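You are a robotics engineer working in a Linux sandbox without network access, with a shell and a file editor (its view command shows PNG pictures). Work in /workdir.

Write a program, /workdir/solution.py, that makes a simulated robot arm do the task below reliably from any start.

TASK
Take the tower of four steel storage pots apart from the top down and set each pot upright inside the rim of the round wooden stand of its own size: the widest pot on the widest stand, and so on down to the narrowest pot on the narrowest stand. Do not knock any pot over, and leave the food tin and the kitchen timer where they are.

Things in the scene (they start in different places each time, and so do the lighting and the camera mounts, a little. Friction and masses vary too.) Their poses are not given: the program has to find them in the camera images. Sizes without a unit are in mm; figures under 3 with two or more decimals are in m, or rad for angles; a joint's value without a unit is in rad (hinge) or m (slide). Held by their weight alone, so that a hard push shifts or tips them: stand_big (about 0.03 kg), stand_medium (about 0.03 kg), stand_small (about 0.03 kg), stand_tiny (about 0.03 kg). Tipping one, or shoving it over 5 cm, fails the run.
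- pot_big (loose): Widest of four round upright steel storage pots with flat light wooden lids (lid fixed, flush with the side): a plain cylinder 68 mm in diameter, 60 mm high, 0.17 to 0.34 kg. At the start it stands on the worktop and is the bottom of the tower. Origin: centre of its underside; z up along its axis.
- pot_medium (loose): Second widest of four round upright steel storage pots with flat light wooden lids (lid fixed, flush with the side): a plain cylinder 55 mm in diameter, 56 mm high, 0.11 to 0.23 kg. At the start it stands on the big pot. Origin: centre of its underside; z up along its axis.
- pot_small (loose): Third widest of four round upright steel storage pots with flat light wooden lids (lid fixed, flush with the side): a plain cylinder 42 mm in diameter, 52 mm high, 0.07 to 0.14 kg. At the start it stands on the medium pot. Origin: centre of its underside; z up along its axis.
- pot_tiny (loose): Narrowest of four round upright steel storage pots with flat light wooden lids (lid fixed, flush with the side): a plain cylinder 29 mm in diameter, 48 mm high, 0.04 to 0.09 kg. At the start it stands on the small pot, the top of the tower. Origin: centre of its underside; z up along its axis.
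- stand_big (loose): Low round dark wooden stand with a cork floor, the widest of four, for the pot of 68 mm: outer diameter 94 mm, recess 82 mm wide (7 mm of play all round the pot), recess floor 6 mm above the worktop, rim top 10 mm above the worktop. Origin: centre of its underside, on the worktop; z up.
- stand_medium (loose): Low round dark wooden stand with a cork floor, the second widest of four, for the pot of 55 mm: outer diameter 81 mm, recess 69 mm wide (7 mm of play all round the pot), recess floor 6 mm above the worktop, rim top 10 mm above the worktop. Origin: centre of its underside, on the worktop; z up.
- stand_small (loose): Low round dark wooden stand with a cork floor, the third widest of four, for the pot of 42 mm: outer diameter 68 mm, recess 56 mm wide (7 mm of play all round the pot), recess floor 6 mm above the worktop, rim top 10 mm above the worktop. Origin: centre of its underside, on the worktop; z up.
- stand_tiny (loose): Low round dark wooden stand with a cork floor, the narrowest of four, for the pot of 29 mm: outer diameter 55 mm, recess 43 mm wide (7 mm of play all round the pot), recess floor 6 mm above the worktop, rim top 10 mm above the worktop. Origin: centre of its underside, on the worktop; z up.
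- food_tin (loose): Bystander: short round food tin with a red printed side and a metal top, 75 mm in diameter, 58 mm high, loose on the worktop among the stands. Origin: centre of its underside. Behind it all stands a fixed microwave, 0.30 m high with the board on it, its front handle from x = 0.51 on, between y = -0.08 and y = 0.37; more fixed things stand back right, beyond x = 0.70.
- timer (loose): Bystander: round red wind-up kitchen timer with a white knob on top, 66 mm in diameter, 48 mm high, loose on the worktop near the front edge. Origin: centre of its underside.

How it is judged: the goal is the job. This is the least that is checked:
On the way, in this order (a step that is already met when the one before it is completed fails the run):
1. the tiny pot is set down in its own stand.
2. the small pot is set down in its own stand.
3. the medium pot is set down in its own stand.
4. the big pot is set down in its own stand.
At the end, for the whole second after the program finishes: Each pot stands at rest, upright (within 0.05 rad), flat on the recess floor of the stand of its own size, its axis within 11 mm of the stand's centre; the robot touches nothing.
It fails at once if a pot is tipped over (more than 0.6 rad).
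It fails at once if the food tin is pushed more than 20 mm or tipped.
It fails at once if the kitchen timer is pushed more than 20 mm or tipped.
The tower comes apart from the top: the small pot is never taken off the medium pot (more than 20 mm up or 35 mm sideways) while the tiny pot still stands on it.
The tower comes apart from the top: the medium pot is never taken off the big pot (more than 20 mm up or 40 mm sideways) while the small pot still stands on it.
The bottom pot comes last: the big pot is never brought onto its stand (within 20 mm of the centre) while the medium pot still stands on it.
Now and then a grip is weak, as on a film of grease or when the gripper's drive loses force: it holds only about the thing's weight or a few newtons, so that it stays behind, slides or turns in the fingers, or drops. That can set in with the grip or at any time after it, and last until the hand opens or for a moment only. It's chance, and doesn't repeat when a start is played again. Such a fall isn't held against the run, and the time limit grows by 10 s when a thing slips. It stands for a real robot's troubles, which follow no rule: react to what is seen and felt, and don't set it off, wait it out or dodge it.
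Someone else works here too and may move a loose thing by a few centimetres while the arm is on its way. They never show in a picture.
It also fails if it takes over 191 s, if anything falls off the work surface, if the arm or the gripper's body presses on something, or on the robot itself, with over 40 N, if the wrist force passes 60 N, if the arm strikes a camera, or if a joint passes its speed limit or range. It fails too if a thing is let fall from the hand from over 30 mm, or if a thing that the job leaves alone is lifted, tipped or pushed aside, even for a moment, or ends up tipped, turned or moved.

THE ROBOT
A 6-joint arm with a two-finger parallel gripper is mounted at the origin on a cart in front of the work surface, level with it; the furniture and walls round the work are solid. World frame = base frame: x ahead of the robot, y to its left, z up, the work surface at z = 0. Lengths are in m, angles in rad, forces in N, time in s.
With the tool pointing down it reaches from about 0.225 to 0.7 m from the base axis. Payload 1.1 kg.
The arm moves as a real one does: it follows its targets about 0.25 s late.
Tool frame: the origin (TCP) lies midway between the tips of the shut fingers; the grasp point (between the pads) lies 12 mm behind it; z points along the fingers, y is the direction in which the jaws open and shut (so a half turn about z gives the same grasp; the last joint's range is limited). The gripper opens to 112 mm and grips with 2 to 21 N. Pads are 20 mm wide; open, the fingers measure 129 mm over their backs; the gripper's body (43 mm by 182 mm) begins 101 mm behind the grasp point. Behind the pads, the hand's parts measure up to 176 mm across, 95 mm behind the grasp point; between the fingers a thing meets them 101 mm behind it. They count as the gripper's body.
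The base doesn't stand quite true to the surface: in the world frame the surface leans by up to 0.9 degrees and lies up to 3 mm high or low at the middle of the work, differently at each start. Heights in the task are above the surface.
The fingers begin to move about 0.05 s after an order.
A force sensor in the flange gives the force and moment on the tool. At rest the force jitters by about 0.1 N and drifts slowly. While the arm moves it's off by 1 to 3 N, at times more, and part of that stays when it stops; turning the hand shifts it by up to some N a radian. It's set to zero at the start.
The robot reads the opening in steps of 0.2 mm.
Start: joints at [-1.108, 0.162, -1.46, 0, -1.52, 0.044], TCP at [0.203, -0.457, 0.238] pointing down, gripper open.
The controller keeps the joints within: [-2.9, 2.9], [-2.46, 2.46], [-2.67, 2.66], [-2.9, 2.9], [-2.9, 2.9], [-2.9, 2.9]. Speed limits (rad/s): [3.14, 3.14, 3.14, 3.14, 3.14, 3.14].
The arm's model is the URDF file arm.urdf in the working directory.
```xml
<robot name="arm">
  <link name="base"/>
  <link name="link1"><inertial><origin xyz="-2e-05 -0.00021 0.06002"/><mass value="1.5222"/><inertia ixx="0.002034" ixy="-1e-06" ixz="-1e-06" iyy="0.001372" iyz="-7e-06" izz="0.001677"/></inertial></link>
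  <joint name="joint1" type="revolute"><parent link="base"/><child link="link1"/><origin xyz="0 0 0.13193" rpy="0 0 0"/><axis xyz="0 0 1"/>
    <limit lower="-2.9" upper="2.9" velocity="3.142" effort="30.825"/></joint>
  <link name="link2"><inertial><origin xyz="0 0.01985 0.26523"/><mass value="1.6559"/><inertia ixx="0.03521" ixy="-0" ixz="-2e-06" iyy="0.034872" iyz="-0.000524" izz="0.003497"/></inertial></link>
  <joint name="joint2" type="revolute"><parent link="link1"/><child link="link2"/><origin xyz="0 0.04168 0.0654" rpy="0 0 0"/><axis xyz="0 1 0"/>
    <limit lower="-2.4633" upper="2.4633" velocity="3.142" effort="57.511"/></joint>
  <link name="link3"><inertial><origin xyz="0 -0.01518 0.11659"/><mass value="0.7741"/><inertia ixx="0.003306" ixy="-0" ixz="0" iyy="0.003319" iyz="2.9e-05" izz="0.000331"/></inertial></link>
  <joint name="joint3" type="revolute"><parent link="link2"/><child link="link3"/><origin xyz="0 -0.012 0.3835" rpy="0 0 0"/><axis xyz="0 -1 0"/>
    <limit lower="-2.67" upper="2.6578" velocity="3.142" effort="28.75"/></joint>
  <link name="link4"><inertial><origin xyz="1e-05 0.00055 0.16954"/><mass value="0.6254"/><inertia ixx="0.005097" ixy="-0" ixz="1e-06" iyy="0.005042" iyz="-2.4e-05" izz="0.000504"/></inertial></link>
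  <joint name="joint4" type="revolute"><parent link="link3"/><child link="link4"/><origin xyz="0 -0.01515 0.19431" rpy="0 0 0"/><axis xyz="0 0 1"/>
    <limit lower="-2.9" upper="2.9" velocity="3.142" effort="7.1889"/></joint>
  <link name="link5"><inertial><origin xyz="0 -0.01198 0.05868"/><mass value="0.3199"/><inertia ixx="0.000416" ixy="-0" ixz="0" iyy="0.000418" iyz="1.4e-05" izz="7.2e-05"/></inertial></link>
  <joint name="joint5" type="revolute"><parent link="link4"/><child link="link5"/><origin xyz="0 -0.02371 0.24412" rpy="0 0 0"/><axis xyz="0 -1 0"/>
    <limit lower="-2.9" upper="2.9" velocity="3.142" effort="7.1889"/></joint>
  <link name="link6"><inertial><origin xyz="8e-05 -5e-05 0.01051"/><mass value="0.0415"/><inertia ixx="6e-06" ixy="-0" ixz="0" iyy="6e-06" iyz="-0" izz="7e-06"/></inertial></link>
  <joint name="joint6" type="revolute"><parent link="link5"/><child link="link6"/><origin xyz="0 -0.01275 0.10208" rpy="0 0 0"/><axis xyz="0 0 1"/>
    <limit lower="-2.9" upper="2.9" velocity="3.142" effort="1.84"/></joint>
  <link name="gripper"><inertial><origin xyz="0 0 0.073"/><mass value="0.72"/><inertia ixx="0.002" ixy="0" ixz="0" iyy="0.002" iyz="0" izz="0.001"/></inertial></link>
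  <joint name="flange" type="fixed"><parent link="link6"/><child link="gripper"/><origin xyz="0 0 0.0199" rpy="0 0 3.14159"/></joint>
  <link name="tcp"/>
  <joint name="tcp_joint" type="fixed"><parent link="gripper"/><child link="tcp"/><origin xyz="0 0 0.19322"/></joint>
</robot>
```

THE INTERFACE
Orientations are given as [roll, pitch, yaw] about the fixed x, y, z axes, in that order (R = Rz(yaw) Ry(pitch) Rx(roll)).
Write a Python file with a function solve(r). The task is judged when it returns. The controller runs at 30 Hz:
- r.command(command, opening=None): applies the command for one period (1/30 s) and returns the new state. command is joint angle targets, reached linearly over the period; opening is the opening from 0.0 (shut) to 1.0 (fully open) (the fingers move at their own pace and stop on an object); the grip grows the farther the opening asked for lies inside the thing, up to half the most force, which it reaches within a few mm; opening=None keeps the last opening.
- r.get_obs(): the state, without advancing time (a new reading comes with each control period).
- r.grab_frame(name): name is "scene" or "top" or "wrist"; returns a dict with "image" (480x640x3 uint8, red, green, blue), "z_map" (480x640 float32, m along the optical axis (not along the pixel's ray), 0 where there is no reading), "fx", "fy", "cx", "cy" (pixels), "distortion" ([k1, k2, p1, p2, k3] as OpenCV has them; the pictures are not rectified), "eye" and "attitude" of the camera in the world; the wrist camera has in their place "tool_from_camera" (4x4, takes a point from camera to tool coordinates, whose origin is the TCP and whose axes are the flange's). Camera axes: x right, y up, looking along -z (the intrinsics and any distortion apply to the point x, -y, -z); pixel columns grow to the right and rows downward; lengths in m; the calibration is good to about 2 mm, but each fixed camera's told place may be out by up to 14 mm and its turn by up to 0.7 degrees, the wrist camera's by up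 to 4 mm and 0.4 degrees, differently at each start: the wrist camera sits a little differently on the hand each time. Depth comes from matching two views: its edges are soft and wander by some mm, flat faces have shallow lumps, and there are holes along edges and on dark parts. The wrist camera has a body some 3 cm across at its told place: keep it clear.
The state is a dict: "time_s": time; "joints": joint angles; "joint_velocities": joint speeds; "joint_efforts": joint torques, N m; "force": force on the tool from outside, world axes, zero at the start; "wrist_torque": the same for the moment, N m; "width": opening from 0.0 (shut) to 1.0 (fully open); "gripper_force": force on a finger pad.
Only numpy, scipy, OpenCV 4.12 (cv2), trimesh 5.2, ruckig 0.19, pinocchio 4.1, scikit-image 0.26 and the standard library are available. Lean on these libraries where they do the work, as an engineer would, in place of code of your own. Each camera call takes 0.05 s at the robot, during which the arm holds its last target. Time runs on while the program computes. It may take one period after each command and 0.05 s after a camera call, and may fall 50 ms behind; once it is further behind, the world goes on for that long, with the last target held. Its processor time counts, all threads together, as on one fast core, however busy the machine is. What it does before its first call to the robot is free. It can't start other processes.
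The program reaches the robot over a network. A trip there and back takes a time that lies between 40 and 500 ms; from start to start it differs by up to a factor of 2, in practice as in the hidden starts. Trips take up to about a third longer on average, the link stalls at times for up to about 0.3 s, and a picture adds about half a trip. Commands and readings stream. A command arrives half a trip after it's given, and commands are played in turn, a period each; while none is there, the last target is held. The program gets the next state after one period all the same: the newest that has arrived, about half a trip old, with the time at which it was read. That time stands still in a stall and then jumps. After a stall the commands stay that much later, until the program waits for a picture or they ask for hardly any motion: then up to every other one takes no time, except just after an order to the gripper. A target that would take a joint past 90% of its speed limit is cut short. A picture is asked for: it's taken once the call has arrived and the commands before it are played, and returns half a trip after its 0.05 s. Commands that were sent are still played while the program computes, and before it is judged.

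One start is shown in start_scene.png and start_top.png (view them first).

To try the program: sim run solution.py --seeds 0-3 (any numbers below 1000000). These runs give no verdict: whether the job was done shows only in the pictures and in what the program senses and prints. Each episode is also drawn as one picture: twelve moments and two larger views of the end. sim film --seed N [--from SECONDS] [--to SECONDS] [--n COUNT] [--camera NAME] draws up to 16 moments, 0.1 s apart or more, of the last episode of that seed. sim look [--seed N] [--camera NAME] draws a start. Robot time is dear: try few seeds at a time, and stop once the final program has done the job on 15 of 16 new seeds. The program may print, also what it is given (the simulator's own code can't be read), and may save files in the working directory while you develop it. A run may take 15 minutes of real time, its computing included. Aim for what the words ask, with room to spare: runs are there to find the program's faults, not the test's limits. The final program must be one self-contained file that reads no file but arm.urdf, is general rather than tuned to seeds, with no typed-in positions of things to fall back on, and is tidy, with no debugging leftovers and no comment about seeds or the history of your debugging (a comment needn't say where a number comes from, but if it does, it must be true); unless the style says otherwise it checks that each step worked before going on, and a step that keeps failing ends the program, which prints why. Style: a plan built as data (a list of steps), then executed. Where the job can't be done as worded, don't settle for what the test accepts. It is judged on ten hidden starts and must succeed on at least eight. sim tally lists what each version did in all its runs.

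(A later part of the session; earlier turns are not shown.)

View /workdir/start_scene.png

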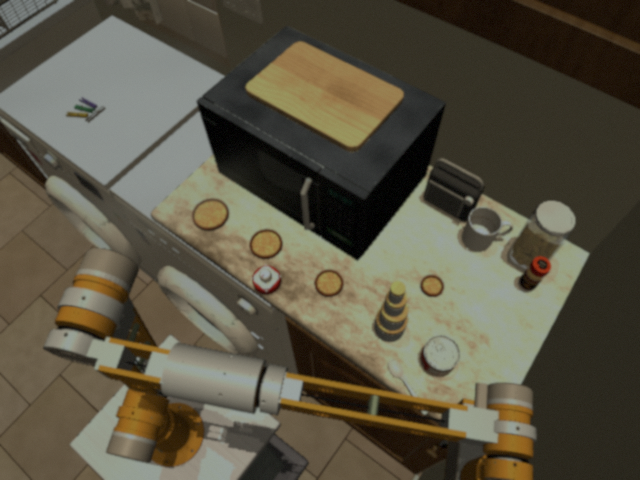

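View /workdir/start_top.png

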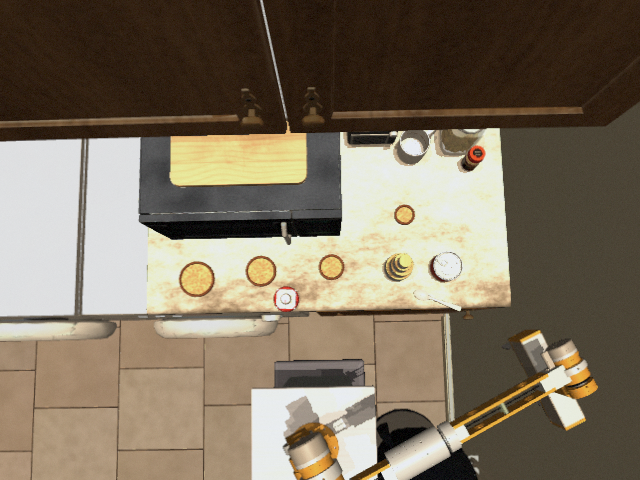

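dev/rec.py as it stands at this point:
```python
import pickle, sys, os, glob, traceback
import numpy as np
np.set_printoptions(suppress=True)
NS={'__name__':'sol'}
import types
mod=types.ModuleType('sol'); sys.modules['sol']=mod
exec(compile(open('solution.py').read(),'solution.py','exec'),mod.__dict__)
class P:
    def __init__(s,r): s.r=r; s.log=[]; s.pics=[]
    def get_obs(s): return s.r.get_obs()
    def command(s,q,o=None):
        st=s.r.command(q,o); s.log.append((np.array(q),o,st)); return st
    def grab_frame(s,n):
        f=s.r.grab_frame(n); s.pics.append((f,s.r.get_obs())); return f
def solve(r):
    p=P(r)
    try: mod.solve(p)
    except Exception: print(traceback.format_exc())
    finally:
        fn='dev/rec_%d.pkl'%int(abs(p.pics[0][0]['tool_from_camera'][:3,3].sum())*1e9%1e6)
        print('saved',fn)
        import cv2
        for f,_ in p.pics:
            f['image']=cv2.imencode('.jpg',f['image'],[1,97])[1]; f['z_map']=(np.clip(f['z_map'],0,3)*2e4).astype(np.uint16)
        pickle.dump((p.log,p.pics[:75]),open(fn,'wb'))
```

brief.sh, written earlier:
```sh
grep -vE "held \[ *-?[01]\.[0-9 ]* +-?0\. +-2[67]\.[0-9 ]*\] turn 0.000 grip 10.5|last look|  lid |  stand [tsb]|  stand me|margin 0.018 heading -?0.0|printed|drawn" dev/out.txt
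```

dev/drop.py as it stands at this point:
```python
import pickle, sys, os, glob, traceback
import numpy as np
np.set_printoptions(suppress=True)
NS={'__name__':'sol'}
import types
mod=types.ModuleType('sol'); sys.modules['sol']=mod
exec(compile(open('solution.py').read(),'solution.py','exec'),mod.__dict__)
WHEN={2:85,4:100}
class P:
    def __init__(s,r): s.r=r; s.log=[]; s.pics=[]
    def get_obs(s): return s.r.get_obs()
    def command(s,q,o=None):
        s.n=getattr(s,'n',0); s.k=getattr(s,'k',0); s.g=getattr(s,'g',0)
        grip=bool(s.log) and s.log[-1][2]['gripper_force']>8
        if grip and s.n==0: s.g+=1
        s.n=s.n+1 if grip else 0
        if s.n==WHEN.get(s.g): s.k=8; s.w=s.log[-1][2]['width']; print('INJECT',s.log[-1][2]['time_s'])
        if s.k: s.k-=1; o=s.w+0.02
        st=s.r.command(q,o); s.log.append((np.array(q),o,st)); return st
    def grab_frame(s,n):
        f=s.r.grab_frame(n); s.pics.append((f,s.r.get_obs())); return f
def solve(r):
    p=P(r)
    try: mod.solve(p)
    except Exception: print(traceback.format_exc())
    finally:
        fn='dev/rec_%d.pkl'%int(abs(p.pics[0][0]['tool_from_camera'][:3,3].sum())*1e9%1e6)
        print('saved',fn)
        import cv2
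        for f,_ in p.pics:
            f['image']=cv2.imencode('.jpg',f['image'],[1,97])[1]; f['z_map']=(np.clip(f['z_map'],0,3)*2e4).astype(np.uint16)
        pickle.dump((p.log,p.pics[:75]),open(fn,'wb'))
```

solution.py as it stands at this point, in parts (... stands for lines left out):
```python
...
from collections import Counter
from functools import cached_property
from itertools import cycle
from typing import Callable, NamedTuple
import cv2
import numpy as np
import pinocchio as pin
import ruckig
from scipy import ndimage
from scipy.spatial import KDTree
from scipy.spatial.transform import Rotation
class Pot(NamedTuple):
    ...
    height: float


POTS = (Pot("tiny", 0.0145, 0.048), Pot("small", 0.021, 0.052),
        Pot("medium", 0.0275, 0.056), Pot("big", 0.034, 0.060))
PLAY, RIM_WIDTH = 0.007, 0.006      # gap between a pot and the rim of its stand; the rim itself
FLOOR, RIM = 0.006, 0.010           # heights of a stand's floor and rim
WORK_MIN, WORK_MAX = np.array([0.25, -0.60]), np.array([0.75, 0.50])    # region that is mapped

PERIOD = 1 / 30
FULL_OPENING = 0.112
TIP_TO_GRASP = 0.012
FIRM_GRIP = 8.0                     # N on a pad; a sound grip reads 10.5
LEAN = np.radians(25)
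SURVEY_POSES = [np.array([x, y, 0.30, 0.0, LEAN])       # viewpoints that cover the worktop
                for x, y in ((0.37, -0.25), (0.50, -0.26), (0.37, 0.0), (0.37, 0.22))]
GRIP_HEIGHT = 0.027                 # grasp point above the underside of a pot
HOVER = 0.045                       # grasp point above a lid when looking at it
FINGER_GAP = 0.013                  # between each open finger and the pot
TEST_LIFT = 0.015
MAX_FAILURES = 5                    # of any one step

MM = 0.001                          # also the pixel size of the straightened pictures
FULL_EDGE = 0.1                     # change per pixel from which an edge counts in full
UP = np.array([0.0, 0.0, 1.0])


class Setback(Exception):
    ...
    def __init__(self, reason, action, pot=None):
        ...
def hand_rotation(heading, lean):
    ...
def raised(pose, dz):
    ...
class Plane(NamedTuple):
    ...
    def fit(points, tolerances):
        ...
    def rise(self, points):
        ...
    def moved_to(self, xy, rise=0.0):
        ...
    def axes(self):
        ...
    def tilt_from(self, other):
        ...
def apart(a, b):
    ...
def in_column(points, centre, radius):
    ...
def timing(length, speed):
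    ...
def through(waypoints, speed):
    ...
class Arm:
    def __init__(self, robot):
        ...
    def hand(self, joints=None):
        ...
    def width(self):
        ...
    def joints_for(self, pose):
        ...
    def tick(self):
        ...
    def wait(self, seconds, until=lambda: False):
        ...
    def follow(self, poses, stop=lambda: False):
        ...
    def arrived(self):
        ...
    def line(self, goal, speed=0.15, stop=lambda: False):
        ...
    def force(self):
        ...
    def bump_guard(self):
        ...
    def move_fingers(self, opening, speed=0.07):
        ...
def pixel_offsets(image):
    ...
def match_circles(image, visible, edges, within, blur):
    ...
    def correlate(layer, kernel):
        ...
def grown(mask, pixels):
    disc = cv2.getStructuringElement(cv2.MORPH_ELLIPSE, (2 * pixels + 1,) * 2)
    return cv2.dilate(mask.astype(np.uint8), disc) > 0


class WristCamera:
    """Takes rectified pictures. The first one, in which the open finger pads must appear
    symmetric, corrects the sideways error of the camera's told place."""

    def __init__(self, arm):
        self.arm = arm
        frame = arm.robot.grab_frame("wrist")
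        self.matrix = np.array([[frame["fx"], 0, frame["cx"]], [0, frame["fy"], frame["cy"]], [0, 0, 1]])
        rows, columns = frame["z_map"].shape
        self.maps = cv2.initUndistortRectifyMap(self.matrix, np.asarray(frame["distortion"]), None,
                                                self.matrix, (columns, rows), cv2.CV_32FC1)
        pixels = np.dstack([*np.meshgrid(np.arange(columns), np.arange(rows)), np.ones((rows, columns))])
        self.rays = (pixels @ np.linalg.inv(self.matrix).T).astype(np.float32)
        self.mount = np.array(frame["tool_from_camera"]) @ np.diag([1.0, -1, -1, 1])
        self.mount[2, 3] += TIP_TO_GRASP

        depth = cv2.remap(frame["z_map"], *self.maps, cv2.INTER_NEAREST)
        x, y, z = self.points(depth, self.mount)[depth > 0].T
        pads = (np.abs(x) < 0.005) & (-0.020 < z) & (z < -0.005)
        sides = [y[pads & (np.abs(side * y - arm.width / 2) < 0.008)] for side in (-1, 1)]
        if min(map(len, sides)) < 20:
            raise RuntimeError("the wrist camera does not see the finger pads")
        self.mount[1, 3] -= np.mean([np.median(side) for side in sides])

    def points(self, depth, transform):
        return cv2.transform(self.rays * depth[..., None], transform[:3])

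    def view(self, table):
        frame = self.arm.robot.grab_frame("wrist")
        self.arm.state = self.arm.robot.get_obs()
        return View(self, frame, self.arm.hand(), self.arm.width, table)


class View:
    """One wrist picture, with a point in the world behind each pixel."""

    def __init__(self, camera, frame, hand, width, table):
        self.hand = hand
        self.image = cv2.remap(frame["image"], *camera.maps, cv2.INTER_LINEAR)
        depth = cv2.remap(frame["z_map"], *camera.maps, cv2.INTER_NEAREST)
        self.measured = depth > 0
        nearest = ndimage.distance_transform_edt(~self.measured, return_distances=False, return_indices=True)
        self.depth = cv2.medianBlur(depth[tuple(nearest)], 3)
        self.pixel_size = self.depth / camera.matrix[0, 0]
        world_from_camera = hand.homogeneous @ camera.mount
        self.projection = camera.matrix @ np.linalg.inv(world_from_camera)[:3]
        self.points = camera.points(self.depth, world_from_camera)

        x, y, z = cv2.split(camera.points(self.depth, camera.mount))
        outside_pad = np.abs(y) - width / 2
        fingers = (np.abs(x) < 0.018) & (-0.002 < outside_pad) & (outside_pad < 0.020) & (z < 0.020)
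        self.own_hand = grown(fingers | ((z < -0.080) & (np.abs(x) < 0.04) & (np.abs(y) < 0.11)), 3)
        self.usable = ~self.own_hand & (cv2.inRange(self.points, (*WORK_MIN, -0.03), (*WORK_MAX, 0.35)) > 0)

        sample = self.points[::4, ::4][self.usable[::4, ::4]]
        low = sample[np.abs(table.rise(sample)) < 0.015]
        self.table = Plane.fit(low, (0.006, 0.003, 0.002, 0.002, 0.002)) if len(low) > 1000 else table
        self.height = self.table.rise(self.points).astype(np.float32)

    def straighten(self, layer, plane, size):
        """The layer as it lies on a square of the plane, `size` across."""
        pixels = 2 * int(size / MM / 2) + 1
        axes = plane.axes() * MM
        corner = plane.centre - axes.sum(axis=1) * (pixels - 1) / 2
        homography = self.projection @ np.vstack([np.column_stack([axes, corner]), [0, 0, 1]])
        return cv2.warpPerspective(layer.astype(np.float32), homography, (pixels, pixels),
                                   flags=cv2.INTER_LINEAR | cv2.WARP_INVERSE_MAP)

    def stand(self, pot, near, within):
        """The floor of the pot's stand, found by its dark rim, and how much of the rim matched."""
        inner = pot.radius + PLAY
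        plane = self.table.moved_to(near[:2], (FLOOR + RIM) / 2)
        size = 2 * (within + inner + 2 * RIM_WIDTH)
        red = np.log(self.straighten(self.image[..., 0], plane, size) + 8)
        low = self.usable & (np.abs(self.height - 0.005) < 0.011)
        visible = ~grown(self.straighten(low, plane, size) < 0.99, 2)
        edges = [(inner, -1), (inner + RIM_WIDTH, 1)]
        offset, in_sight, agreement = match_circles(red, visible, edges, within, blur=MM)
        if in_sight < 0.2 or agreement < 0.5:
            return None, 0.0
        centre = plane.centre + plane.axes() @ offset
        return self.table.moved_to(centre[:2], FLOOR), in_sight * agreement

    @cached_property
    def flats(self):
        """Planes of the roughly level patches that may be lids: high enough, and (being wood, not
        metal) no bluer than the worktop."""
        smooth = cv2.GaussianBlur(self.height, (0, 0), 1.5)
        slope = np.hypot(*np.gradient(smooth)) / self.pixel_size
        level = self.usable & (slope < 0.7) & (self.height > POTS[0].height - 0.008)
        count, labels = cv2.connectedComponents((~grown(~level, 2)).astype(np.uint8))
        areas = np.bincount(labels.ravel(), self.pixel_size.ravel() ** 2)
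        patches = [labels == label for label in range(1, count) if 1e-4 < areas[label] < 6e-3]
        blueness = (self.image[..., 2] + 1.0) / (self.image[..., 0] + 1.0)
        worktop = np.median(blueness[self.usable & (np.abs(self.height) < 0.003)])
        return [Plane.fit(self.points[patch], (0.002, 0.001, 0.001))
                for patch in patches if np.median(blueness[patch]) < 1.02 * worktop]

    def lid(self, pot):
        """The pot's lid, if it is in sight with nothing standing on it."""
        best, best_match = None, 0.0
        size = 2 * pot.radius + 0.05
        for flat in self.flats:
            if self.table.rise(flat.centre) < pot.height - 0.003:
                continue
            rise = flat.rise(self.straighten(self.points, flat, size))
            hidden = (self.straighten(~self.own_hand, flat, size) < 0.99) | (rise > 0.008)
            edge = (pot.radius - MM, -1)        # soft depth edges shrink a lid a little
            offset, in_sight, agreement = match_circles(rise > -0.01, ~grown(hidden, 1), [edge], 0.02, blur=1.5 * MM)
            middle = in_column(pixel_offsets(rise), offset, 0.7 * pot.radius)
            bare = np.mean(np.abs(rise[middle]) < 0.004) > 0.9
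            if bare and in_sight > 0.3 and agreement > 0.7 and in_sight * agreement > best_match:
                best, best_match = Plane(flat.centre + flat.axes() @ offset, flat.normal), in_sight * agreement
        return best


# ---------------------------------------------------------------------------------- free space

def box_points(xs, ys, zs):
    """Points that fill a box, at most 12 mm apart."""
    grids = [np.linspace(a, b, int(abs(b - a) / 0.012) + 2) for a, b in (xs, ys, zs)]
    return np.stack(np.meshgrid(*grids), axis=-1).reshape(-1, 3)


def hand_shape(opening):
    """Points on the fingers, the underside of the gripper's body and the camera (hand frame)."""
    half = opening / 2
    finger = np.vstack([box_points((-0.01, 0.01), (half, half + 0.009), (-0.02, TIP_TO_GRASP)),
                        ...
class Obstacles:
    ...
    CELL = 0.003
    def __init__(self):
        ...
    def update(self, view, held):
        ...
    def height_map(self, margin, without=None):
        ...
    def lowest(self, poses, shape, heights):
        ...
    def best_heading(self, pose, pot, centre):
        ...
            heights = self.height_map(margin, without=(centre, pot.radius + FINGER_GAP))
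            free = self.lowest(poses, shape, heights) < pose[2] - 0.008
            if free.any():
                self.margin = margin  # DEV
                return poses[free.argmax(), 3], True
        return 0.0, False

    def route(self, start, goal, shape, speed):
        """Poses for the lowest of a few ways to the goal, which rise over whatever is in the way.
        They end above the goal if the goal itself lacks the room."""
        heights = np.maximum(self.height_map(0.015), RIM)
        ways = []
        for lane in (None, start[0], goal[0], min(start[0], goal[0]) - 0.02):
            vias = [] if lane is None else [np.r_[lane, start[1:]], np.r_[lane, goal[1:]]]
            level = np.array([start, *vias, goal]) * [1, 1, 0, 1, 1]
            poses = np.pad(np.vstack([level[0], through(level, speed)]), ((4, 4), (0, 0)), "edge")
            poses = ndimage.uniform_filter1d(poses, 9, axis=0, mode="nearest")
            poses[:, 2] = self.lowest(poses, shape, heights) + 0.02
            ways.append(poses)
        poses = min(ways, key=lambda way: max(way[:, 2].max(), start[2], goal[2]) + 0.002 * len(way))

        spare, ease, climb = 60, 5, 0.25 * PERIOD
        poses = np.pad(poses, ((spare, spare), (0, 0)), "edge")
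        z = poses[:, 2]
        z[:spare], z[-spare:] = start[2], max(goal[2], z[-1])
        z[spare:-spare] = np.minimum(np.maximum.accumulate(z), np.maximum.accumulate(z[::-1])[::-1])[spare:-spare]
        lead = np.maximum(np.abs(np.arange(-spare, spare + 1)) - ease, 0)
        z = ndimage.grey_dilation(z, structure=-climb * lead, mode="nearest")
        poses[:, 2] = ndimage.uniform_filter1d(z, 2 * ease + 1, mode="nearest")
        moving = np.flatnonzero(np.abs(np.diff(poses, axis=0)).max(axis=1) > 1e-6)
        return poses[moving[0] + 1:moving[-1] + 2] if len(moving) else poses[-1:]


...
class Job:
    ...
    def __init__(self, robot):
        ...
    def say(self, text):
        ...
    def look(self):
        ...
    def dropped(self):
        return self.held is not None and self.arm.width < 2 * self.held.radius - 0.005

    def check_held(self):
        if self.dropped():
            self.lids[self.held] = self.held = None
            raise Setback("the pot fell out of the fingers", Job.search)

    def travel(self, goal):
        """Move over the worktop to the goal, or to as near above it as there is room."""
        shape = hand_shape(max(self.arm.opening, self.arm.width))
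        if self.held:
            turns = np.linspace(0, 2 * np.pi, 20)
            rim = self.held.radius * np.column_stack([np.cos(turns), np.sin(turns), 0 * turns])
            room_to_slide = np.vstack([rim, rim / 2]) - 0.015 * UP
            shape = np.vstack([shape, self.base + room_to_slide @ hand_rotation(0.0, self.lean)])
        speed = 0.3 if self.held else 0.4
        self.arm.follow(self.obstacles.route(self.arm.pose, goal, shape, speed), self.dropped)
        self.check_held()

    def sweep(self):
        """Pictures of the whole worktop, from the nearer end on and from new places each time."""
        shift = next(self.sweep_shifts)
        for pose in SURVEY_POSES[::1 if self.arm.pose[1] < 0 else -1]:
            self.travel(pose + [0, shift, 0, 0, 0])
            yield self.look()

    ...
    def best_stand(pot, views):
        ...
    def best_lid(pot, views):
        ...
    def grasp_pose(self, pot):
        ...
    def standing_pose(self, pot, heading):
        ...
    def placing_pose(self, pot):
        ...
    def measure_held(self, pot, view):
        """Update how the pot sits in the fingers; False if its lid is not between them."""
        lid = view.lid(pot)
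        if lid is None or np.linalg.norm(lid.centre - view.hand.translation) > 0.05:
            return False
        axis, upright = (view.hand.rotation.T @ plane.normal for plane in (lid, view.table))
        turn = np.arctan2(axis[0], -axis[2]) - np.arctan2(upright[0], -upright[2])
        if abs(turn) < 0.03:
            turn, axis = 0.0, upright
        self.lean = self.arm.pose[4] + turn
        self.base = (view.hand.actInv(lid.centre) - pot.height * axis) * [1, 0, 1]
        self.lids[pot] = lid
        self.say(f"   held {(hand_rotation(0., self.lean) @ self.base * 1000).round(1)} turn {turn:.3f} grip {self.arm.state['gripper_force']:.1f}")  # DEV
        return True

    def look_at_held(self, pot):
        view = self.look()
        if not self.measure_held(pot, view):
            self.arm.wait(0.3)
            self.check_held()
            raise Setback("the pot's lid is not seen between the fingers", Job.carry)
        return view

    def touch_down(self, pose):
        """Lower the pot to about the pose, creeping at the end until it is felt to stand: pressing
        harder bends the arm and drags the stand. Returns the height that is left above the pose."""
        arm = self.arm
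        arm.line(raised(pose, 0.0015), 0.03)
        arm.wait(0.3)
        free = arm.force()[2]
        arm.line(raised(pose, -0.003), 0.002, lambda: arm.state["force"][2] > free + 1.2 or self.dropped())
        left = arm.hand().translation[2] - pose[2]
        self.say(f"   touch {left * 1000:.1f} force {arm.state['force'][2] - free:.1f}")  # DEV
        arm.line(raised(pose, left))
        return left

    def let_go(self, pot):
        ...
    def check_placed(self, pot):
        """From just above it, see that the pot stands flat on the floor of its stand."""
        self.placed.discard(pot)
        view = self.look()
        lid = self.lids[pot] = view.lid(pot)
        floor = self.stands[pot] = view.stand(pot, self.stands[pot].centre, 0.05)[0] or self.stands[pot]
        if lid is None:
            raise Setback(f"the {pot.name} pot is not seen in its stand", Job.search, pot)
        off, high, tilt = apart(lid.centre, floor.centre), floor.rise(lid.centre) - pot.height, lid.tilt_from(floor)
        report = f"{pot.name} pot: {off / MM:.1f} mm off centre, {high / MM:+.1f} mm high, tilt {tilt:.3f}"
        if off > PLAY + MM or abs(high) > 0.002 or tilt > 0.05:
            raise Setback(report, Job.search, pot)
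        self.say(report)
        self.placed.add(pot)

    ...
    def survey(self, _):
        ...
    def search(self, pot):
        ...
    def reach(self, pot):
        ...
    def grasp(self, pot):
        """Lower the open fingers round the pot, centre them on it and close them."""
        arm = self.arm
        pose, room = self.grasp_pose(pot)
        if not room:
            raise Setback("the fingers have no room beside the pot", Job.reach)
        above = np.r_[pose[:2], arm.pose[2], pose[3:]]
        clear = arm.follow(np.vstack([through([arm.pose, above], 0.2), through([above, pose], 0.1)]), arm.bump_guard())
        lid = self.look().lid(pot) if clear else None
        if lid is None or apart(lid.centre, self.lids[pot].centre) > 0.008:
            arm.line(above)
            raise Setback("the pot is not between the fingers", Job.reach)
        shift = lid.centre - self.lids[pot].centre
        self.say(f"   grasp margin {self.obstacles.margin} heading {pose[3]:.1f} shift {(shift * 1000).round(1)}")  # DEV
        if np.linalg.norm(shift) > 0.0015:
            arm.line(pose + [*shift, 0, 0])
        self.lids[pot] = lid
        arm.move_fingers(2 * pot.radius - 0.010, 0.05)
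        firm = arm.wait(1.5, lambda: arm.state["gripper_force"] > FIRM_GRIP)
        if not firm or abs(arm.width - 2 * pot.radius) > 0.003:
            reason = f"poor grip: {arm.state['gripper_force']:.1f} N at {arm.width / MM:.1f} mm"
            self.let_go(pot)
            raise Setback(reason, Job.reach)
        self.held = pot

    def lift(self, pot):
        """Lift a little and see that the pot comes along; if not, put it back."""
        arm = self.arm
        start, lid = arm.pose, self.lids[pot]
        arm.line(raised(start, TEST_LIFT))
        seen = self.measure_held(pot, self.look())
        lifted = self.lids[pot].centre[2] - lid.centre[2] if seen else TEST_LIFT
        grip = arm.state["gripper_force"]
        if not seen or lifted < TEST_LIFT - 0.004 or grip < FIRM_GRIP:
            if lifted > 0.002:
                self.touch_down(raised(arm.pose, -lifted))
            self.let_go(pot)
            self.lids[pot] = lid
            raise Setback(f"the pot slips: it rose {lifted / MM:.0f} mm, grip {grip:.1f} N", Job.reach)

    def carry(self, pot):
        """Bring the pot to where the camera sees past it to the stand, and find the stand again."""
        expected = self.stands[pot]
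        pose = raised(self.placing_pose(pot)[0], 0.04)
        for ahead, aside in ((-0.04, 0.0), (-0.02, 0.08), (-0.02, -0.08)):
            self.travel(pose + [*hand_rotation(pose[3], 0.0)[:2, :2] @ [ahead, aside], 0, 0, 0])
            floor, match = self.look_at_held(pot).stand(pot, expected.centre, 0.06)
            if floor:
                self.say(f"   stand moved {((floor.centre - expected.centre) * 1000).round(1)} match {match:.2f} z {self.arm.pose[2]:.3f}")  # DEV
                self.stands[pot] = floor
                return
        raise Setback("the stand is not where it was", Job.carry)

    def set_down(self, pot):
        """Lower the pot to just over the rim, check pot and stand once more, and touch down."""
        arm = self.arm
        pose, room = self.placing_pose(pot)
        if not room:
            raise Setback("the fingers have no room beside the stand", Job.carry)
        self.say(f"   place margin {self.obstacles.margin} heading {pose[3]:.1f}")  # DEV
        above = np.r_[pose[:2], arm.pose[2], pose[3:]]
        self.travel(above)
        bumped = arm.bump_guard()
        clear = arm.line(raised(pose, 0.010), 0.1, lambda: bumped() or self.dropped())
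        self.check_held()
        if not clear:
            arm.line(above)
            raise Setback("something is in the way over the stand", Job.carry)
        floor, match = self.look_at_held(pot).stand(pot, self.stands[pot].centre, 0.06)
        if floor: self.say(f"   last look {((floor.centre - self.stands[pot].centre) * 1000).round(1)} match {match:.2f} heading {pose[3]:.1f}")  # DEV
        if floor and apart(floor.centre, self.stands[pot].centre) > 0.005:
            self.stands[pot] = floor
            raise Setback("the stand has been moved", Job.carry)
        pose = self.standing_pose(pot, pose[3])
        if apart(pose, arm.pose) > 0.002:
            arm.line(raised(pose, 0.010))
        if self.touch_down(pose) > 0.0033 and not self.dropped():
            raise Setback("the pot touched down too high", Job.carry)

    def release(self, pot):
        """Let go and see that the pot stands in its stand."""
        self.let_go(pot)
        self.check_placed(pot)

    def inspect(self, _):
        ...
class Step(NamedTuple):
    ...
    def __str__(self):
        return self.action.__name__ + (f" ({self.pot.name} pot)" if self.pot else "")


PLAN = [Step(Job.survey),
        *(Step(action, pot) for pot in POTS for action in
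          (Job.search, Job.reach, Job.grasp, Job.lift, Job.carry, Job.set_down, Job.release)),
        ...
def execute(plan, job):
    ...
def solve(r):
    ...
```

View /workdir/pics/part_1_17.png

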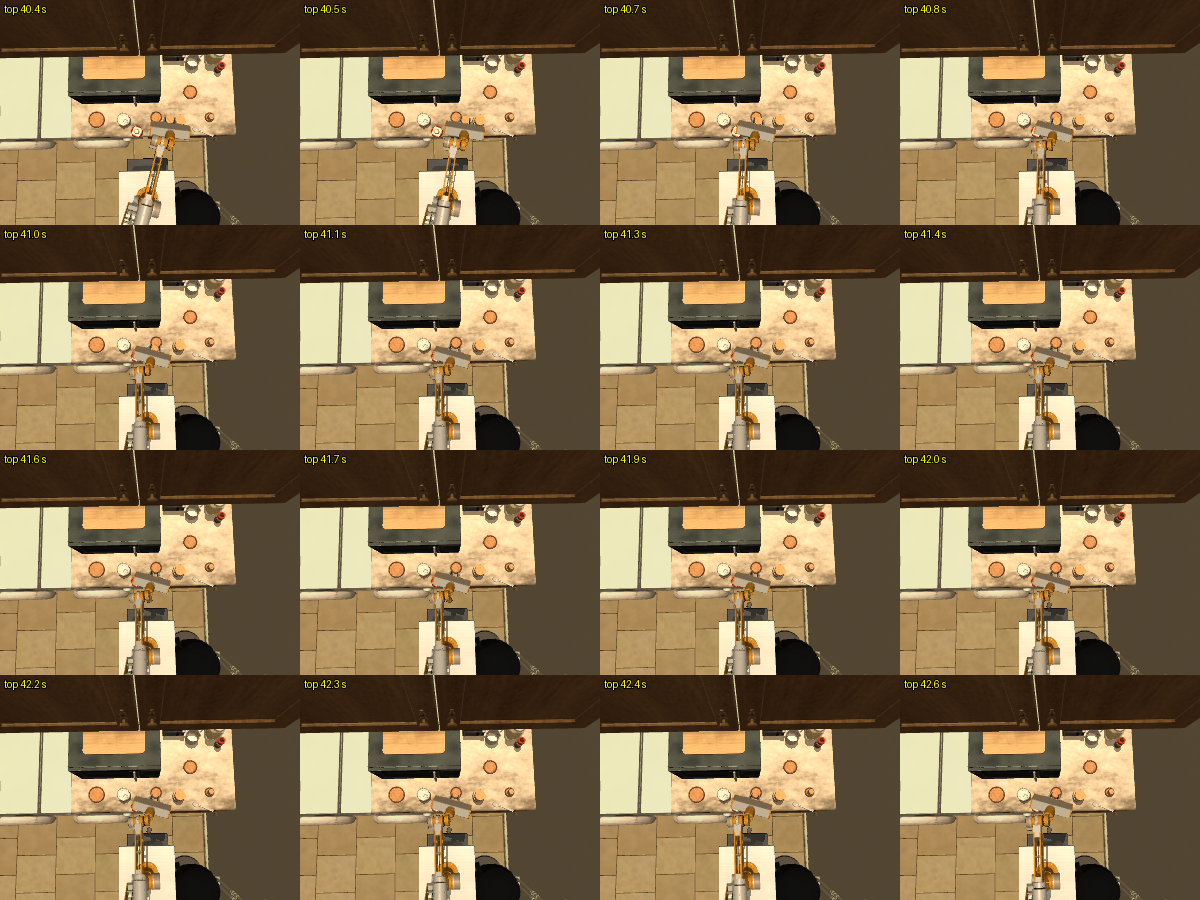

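```bash
cd /workdir; python - <<'E'
exec(open('dev/ed.py').read())
rep("np.array([0.75, 0.50])    # region that is mapped\n","np.array([0.80, 0.50])    # region that is mapped\nFIXTURES_X = 0.70                   # only fixed things stand beyond this\n")
between("    @cached_property","# ---------------------------------------------------------------------------------- free space",'''    @cached_property
    def flats(self):
        """Planes of the roughly level patches that may be lids: high enough and the colour of
        light wood, that is, neither bluer than the worktop (metal) nor much redder."""
        smooth = cv2.GaussianBlur(self.height, (0, 0), 1.5)
        slope = np.hypot(*np.gradient(smooth)) / self.pixel_size
        level = (self.usable & (slope < 0.7) & (self.height > POTS[0].height - 0.008)
                 & (self.points[..., 0] < FIXTURES_X))
        count, labels = cv2.connectedComponents((~grown(~level, 2)).astype(np.uint8))
        areas = np.bincount(labels.ravel(), self.pixel_size.ravel() ** 2)
        worktop = np.median(self.image[self.usable & (np.abs(self.height) < 0.003)], axis=0) + 1
        planes = []
        for label in range(1, count):
            if 1e-4 < areas[label] < 6e-3:
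                red, green, blue = np.median(self.image[labels == label], axis=0) / worktop
                if blue < 1.02 * red and green > 0.6 * red:
                    planes.append(Plane.fit(self.points[labels == label], (0.002, 0.001, 0.001)))
        return planes

    def lid(self, pot, in_fingers=False):
        """The pot's lid, if it is in sight with nothing standing on it."""
        best, best_match = None, 0.0
        size = 2 * pot.radius + 0.05
        for flat in self.flats:
            if (self.table.rise(flat.centre) < pot.height - 0.003
                    or in_fingers and np.linalg.norm(flat.centre - self.hand.translation) > 0.05):
                continue
            rise = flat.rise(self.straighten(self.points, flat, size))
            hidden = (self.straighten(~self.own_hand, flat, size) < 0.99) | (rise > 0.008)
            edge = (pot.radius - MM, -1)        # soft depth edges shrink a lid a little
            offset, in_sight, agreement = match_circles(rise > -0.01, ~grown(hidden, 1), [edge], 0.02, blur=1.5 * MM)
            middle = in_column(pixel_offsets(rise), offset, 0.7 * pot.radius)
            bare = np.mean(np.abs(rise[middle]) < 0.004) > 0.9
            match = in_sight * agreement
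            if bare and agreement > 0.7 and in_sight > (0.25 if in_fingers else 0.7) and match > best_match:
                best, best_match = Plane(flat.centre + flat.axes() @ offset, flat.normal), match
        return best


''')
rep('''        lid = view.lid(pot)
        if lid is None or np.linalg.norm(lid.centre - view.hand.translation) > 0.05:
''','''        lid = view.lid(pot, in_fingers=True)
        if lid is None:
''')
rep("def route(self, start, goal, shape, speed):","def route(self, start, goal, shape, speed, ground):")
rep("np.maximum(self.height_map(0.015), RIM)","np.maximum(self.height_map(0.015), ground)")
rep("self.lowest(poses, shape, heights) + 0.02\n","self.lowest(poses, shape, heights) + HEADROOM\n")
rep("TEST_LIFT = 0.015\n","TEST_LIFT = 0.015\nHEADROOM = 0.02                     # under the hand as it travels\nCARRY_GAP = 0.035                   # under a carried pot: about as far as it can slide in the fingers\nPEEK_GAP = 0.008                    # under it beside its stand: should it slide, it stays in the fingers\n")
between("    def travel(self","    def sweep(",'''    def travel(self, goal, gap=CARRY_GAP):
        """Move over the worktop to the goal, or to as near above it as there is room."""
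        arm = self.arm
        shape = hand_shape(max(arm.opening, arm.width))
        if self.held:
            turns = np.linspace(0, 2 * np.pi, 20)
            edge = self.held.radius * np.column_stack([np.cos(turns), np.sin(turns), 0 * turns])
            underside = np.vstack([edge, edge / 2]) - (gap - HEADROOM) * UP
            shape = np.vstack([shape, self.base + underside @ hand_rotation(0.0, self.lean)])
        rims = max(self.table.moved_to(pose[:2], RIM).centre[2] for pose in (arm.pose, goal))
        arm.follow(self.obstacles.route(arm.pose, goal, shape, 0.3 if self.held else 0.4, rims), self.dropped)
        self.check_held()

''')
between("    def carry(self","    def release(",'''    def carry(self, pot):
        """Bring the pot over its stand and see how it sits in the fingers now. The pot may hide
        the stand from here, but less so if the stand has been moved."""
        self.travel(raised(self.placing_pose(pot)[0], CARRY_GAP))
        self.find_stand(pot, self.look_at_held(pot))

    def aim(self, pot):
        """Hold the pot low and a little to one side, to see past it exactly where the stand is."""
        pose = raised(self.placing_pose(pot)[0], PEEK_GAP)
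        for ahead, aside in ((-0.025, 0.0), (-0.02, 0.07), (-0.02, -0.07)):
            self.travel(pose + [*hand_rotation(pose[3], 0.0)[:2, :2] @ [ahead, aside], 0, 0, 0], PEEK_GAP)
            shift = self.find_stand(pot, self.look_at_held(pot))
            if shift is not None and shift > 0.008:
                raise Setback("the stand has been moved", Job.aim)
            if shift is not None:
                return
        raise Setback("the stand is not where it was", Job.aim)

    def set_down(self, pot):
        """Move over the stand and lower the pot onto its floor."""
        arm = self.arm
        pose, room = self.placing_pose(pot)
        if not room:
            raise Setback("the fingers have no room beside the stand", Job.carry)
        self.say(f"   place margin {self.obstacles.margin} heading {pose[3]:.1f}")  # DEV
        self.travel(raised(pose, PEEK_GAP), PEEK_GAP)
        above, bumped = arm.pose, arm.bump_guard()
        clear = arm.line(raised(pose, 0.0015), 0.04, lambda: bumped() or self.dropped())
        self.check_held()
        if not clear or self.touch_down(pose) > 0.0033 and not self.dropped():
            arm.line(raised(above, 0.01), 0.3)
            raise Setback("the pot meets something above the floor of the stand", Job.carry)

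''')
rep('''    def touch_down(self''','''    def find_stand(self, pot, view):
        """Update where the pot's stand is. Returns how far off it was, or None if it is not seen."""
        known = self.stands[pot].centre
        floor, _ = view.stand(pot, known, 0.06)
        if floor is None:
            return None
        self.say(f"   stand moved {((floor.centre - known) * 1000).round(1)} match {_:.2f} z {self.arm.pose[2]:.3f}")  # DEV
        self.stands[pot] = floor
        return apart(floor.centre, known)

    def touch_down(self''')
rep('''        lid = self.lids[pot] = view.lid(pot)
        floor = self.stands[pot] = view.stand(pot, self.stands[pot].centre, 0.05)[0] or self.stands[pot]
''','''        self.find_stand(pot, view)
        lid = self.lids[pot] = view.lid(pot)
        floor = self.stands[pot]
''')
rep('''        arm.line(raised(pose, 0.0015), 0.03)
        arm.wait(0.3)
''','''        arm.wait(0.3)
''')
rep('''"""Lower the pot to about the pose, creeping at the end until it is felt to stand: pressing
        harder bends the arm and drags the stand. Returns the height that is left above the pose."""''','''"""From just above the pose, creep down until the pot is felt to stand: pressing harder
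        bends the arm and drags the stand. Returns the height that is left above the pose."""''')
rep('''                self.touch_down(raised(arm.pose, -lifted))
''','''                standing = raised(arm.pose, -lifted)
                arm.line(raised(standing, CREEP), 0.04)
                self.touch_down(standing)
''')
rep("arm.line(raised(pose, 0.0015), 0.04,","arm.line(raised(pose, CREEP), 0.04,")
rep("TEST_LIFT = 0.015\n","TEST_LIFT = 0.015\nCREEP = 0.0015                      # height from which a pot is set down by feel\n")
rep("through([above, pose], 0.1)","through([above, pose], 0.06)")
rep("            arm.line(above)\n            raise Setback(\"the pot is not between","            arm.line(above, 0.3)\n            raise Setback(\"the pot is not between")
rep("Job.carry, Job.set_down","Job.carry, Job.aim, Job.set_down")
save()
E
sed -i 's/WHEN={2:85,4:100}/WHEN={2:160,4:90}/' dev/drop.py
sim run dev/rec.py --seeds 13,16 > dev/out.txt; sim run dev/drop.py --seeds 17,18 >> dev/out.txt; sh dev/brief.sh; grep drawn dev/out.txt
```

```text
seed 13: ran (113.52 s, 4.0 s of it while the program computed)
  peaks (forces smoothed over 0.04 s; joint_speed as a share of its limit): {'wrist_N': 3.4, 'joint_speed': 0.58}; upsets: ['stand_tiny was moved 32 mm at 15.7 s']
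      22.2 s     stand moved [-16.6 -25.8  -0.4] match 0.22 z 0.074
      24.2 s     stand moved [-1.7 -0.3  0.1] match 0.49 z 0.047
      28.8 s     touch -0.1 force 1.2
      31.6 s     stand moved [ 1.  -0.5  0.3] match 0.67 z 0.101
      31.6 s  tiny pot: 0.5 mm off centre, -0.0 mm high, tilt 0.019
      45.4 s     stand moved [-3.3  1.7 -0.4] match 0.45 z 0.050
      50.0 s     touch -0.3 force 1.4
      52.9 s     stand moved [ 1.7 -0.3  0.2] match 0.66 z 0.107
      52.9 s  small pot: 0.7 mm off centre, -0.0 mm high, tilt 0.003
      66.3 s     stand moved [ 0.5 -0.5  0.1] match 0.43 z 0.046
      71.1 s     touch -0.2 force 1.3
      74.1 s     stand moved [ 1.5 -0.5  0.1] match 0.44 z 0.108
      74.1 s  medium pot: 0.5 mm off centre, -0.1 mm high, tilt 0.001
      81.4 s     held [ -1.4  -0.  -41.5] turn 0.000 grip 9.5
      83.6 s  lift (big pot): the pot slips: it rose 1 mm, grip 9.5 N
      95.9 s     stand moved [-1.5  0.5 -0.9] match 0.37 z 0.049
     100.5 s     touch -0.2 force 1.3
     103.5 s     stand moved [ 1.7 -0.3  0.3] match 0.27 z 0.114
     103.5 s  big pot: 0.3 mm off centre, -0.1 mm high, tilt 0.002
     106.6 s     stand moved [-0.3 -0.3 -0.2] match 0.47 z 0.108
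     106.6 s  medium pot: 0.3 mm off centre, -0.1 mm high, tilt 0.005
     108.7 s     stand moved [-0.3  0.7 -0.2] match 0.69 z 0.101
     108.7 s  tiny pot: 0.3 mm off centre, -0.0 mm high, tilt 0.015
     111.9 s     stand moved [ 0.3  0.7 -0.2] match 0.63 z 0.108
     111.9 s  small pot: 1.2 mm off centre, -0.1 mm high, tilt 0.005
     111.9 s  done: each pot stands in its own stand
    saved dev/rec_302648.pkl
seed 16: ran (100.27 s, 3.82 s of it while the program computed)
  peaks (forces smoothed over 0.04 s; joint_speed as a share of its limit): {'wrist_N': 3.06, 'joint_speed': 0.54}; upsets: ['stand_tiny was moved 20 mm at 21.2 s']
      22.8 s     stand moved [18.5 -2.5  0.1] match 0.41 z 0.077
      24.2 s     stand moved [-0.5  0.  -0. ] match 0.50 z 0.047
      28.2 s     touch 0.1 force 1.3
      30.9 s     stand moved [ 1.  -0.5  0.4] match 0.66 z 0.101
      30.9 s  tiny pot: 1.3 mm off centre, -0.0 mm high, tilt 0.008
      44.1 s     stand moved [ 2.7 -0.7  1.2] match 0.50 z 0.051
      48.7 s     touch 0.0 force 1.2
      51.4 s     stand moved [ 1.5 -0.5  0.2] match 0.58 z 0.109
      51.4 s  small pot: 0.5 mm off centre, +0.0 mm high, tilt 0.008
      64.5 s     stand moved [ 0.5 -0.5 -0.1] match 0.43 z 0.048
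      68.9 s     touch 0.1 force 1.3
      71.6 s     stand moved [ 1.5 -0.5  0.3] match 0.44 z 0.110
      71.6 s  medium pot: 1.6 mm off centre, -0.0 mm high, tilt 0.001
      84.7 s     stand moved [-0.3 -0.3  0.2] match 0.38 z 0.050
      88.5 s     touch 0.2 force 1.3
      91.2 s     stand moved [1.3 0.3 0.3] match 0.28 z 0.115
      91.2 s  big pot: 1.3 mm off centre, +0.0 mm high, tilt 0.002
      93.4 s     stand moved [-0.   0.5 -0.3] match 0.58 z 0.109
      93.4 s  small pot: 0.9 mm off centre, +0.0 mm high, tilt 0.003
      96.3 s     stand moved [ 0.   0.  -0.2] match 0.46 z 0.110
      96.3 s  medium pot: 1.2 mm off centre, +0.0 mm high, tilt 0.003
      98.7 s     stand moved [ 0.3  0.3 -0.3] match 0.67 z 0.101
      98.7 s  tiny pot: 0.9 mm off centre, -0.0 mm high, tilt 0.012
      98.7 s  done: each pot stands in its own stand
    saved dev/rec_303998.pkl
2 run
seed 17: ran (123.59 s, 4.66 s of it while the program computed)
  peaks (forces smoothed over 0.04 s; joint_speed as a share of its limit): {'wrist_N': 9.23, 'joint_speed': 0.56}
      22.9 s     stand moved [ 3.  -2.  -0.1] match 0.19 z 0.076
      24.6 s     stand moved [-0.5  0.5  0.3] match 0.49 z 0.046
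      29.3 s     touch -0.3 force 1.2
      32.3 s     stand moved [1.5 0.  0.2] match 0.67 z 0.100
      32.3 s  tiny pot: 1.5 mm off centre, -0.1 mm high, tilt 0.004
      45.0 s     stand moved [-2.5  2.5 -0.9] match 0.44 z 0.050
      45.0 s     place margin 0.018 heading -0.2
    INJECT 45.3667
      49.1 s  set_down (small pot): the pot meets something above the floor of the stand
      50.5 s     held [ -0.7  -0.  -35.8] turn 0.000 grip 10.5
      52.4 s     held [ -0.6  -0.  -35.7] turn 0.000 grip 10.5
      52.4 s     stand moved [-0.5  0.  -0. ] match 0.45 z 0.059
      52.4 s     place margin 0.018 heading -0.1
      56.8 s     touch -0.1 force 1.6
      59.8 s     stand moved [1.5 0.  0.4] match 0.61 z 0.116
      59.8 s  small pot: 1.3 mm off centre, -0.2 mm high, tilt 0.003
    INJECT 69.3667
      70.4 s     held [  4.8  -0.  -67.3] turn 0.000 grip 0.0
      70.4 s     stand moved [ 5.   0.  -0.1] match 0.24 z 0.076
      70.5 s  aim (medium pot): the pot fell out of the fingers
      83.9 s     stand moved [-2.5  1.5  0.1] match 0.42 z 0.048
      88.3 s     touch -0.2 force 1.3
      91.5 s     stand moved [1.5 0.  0.5] match 0.51 z 0.110
      91.5 s  medium pot: 0.8 mm off centre, -0.2 mm high, tilt 0.002
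     105.3 s     stand moved [-2.5  1.5 -0.8] match 0.39 z 0.054
     109.7 s     touch -0.2 force 1.4
     112.8 s     stand moved [2.3 0.3 0.4] match 0.28 z 0.120
     112.8 s  big pot: 1.8 mm off centre, -0.2 mm high, tilt 0.001
     116.4 s     stand moved [-1.5 -1.  -0.2] match 0.71 z 0.100
     116.4 s  tiny pot: 1.1 mm off centre, -0.1 mm high, tilt 0.008
     119.0 s     stand moved [ 0.5  0.  -0.2] match 0.53 z 0.110
     119.0 s  medium pot: 1.5 mm off centre, -0.2 mm high, tilt 0.004
     121.9 s     stand moved [ 0.   0.  -0.3] match 0.63 z 0.108
     121.9 s  small pot: 1.6 mm off centre, -0.2 mm high, tilt 0.005
     121.9 s  done: each pot stands in its own stand
    saved dev/rec_305652.pkl
seed 18: ran (117.84 s, 4.57 s of it while the program computed)
  peaks (forces smoothed over 0.04 s; joint_speed as a share of its limit): {'wrist_N': 5.25, 'joint_speed': 0.58}; upsets: ['stand_tiny was moved 35 mm at 31.1 s']
      18.5 s     held [  0.7  -0.  -26.2] turn 0.000 grip 6.0
      21.8 s     touch -0.7 force 1.4
      24.1 s  lift (tiny pot): the pot slips: it rose 16 mm, grip 6.0 N
      32.4 s     stand moved [32.5 17.5  1.2] match 0.62 z 0.077
      33.8 s     stand moved [-0.5  0.5  0. ] match 0.52 z 0.050
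      38.0 s     touch 0.3 force 1.2
      40.7 s     stand moved [1.3 0.3 0.5] match 0.73 z 0.104
      40.7 s  tiny pot: 1.0 mm off centre, -0.0 mm high, tilt 0.012
    INJECT 50.0
      50.6 s  carry (small pot): the pot fell out of the fingers
      62.3 s     stand moved [ 0.3 -4.3 -0.8] match 0.49 z 0.048
      66.8 s     touch 0.1 force 1.2
      69.4 s     stand moved [1.  0.5 0.3] match 0.63 z 0.106
      69.4 s  small pot: 0.9 mm off centre, +0.1 mm high, tilt 0.002
      81.1 s     stand moved [ 2.3 -0.3  1. ] match 0.47 z 0.047
      85.4 s     touch 0.1 force 1.3
      88.1 s     stand moved [ 1.  -0.5  0.2] match 0.47 z 0.109
      88.1 s  medium pot: 1.2 mm off centre, +0.0 mm high, tilt 0.002
     101.4 s     stand moved [-3.5  0.5 -0.2] match 0.39 z 0.049
     105.6 s     touch 0.0 force 1.4
     108.3 s     stand moved [1.5 0.5 0.1] match 0.33 z 0.115
     108.3 s  big pot: 1.9 mm off centre, +0.0 mm high, tilt 0.000
     112.0 s     stand moved [ 0.  -0.5 -0.3] match 0.71 z 0.104
     112.0 s  tiny pot: 1.1 mm off centre, -0.0 mm high, tilt 0.017
     114.2 s     stand moved [-0.5  0.  -0.2] match 0.44 z 0.110
     114.2 s  medium pot: 1.3 mm off centre, +0.0 mm high, tilt 0.004
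     116.2 s     stand moved [-0.3 -0.3 -0.2] match 0.61 z 0.106
     116.2 s  small pot: 0.7 mm off centre, +0.0 mm high, tilt 0.005
     116.2 s  done: each pot stands in its own stand
    saved dev/rec_304234.pkl
2 run
seed 13 drawn, picture: /workdir/pics/film_24_13.png
seed 16 drawn, picture: /workdir/pics/film_24_16.png
seed 17 drawn, picture: /workdir/pics/film_26_17.png
seed 18 drawn, picture: /workdir/pics/film_26_18.png
```

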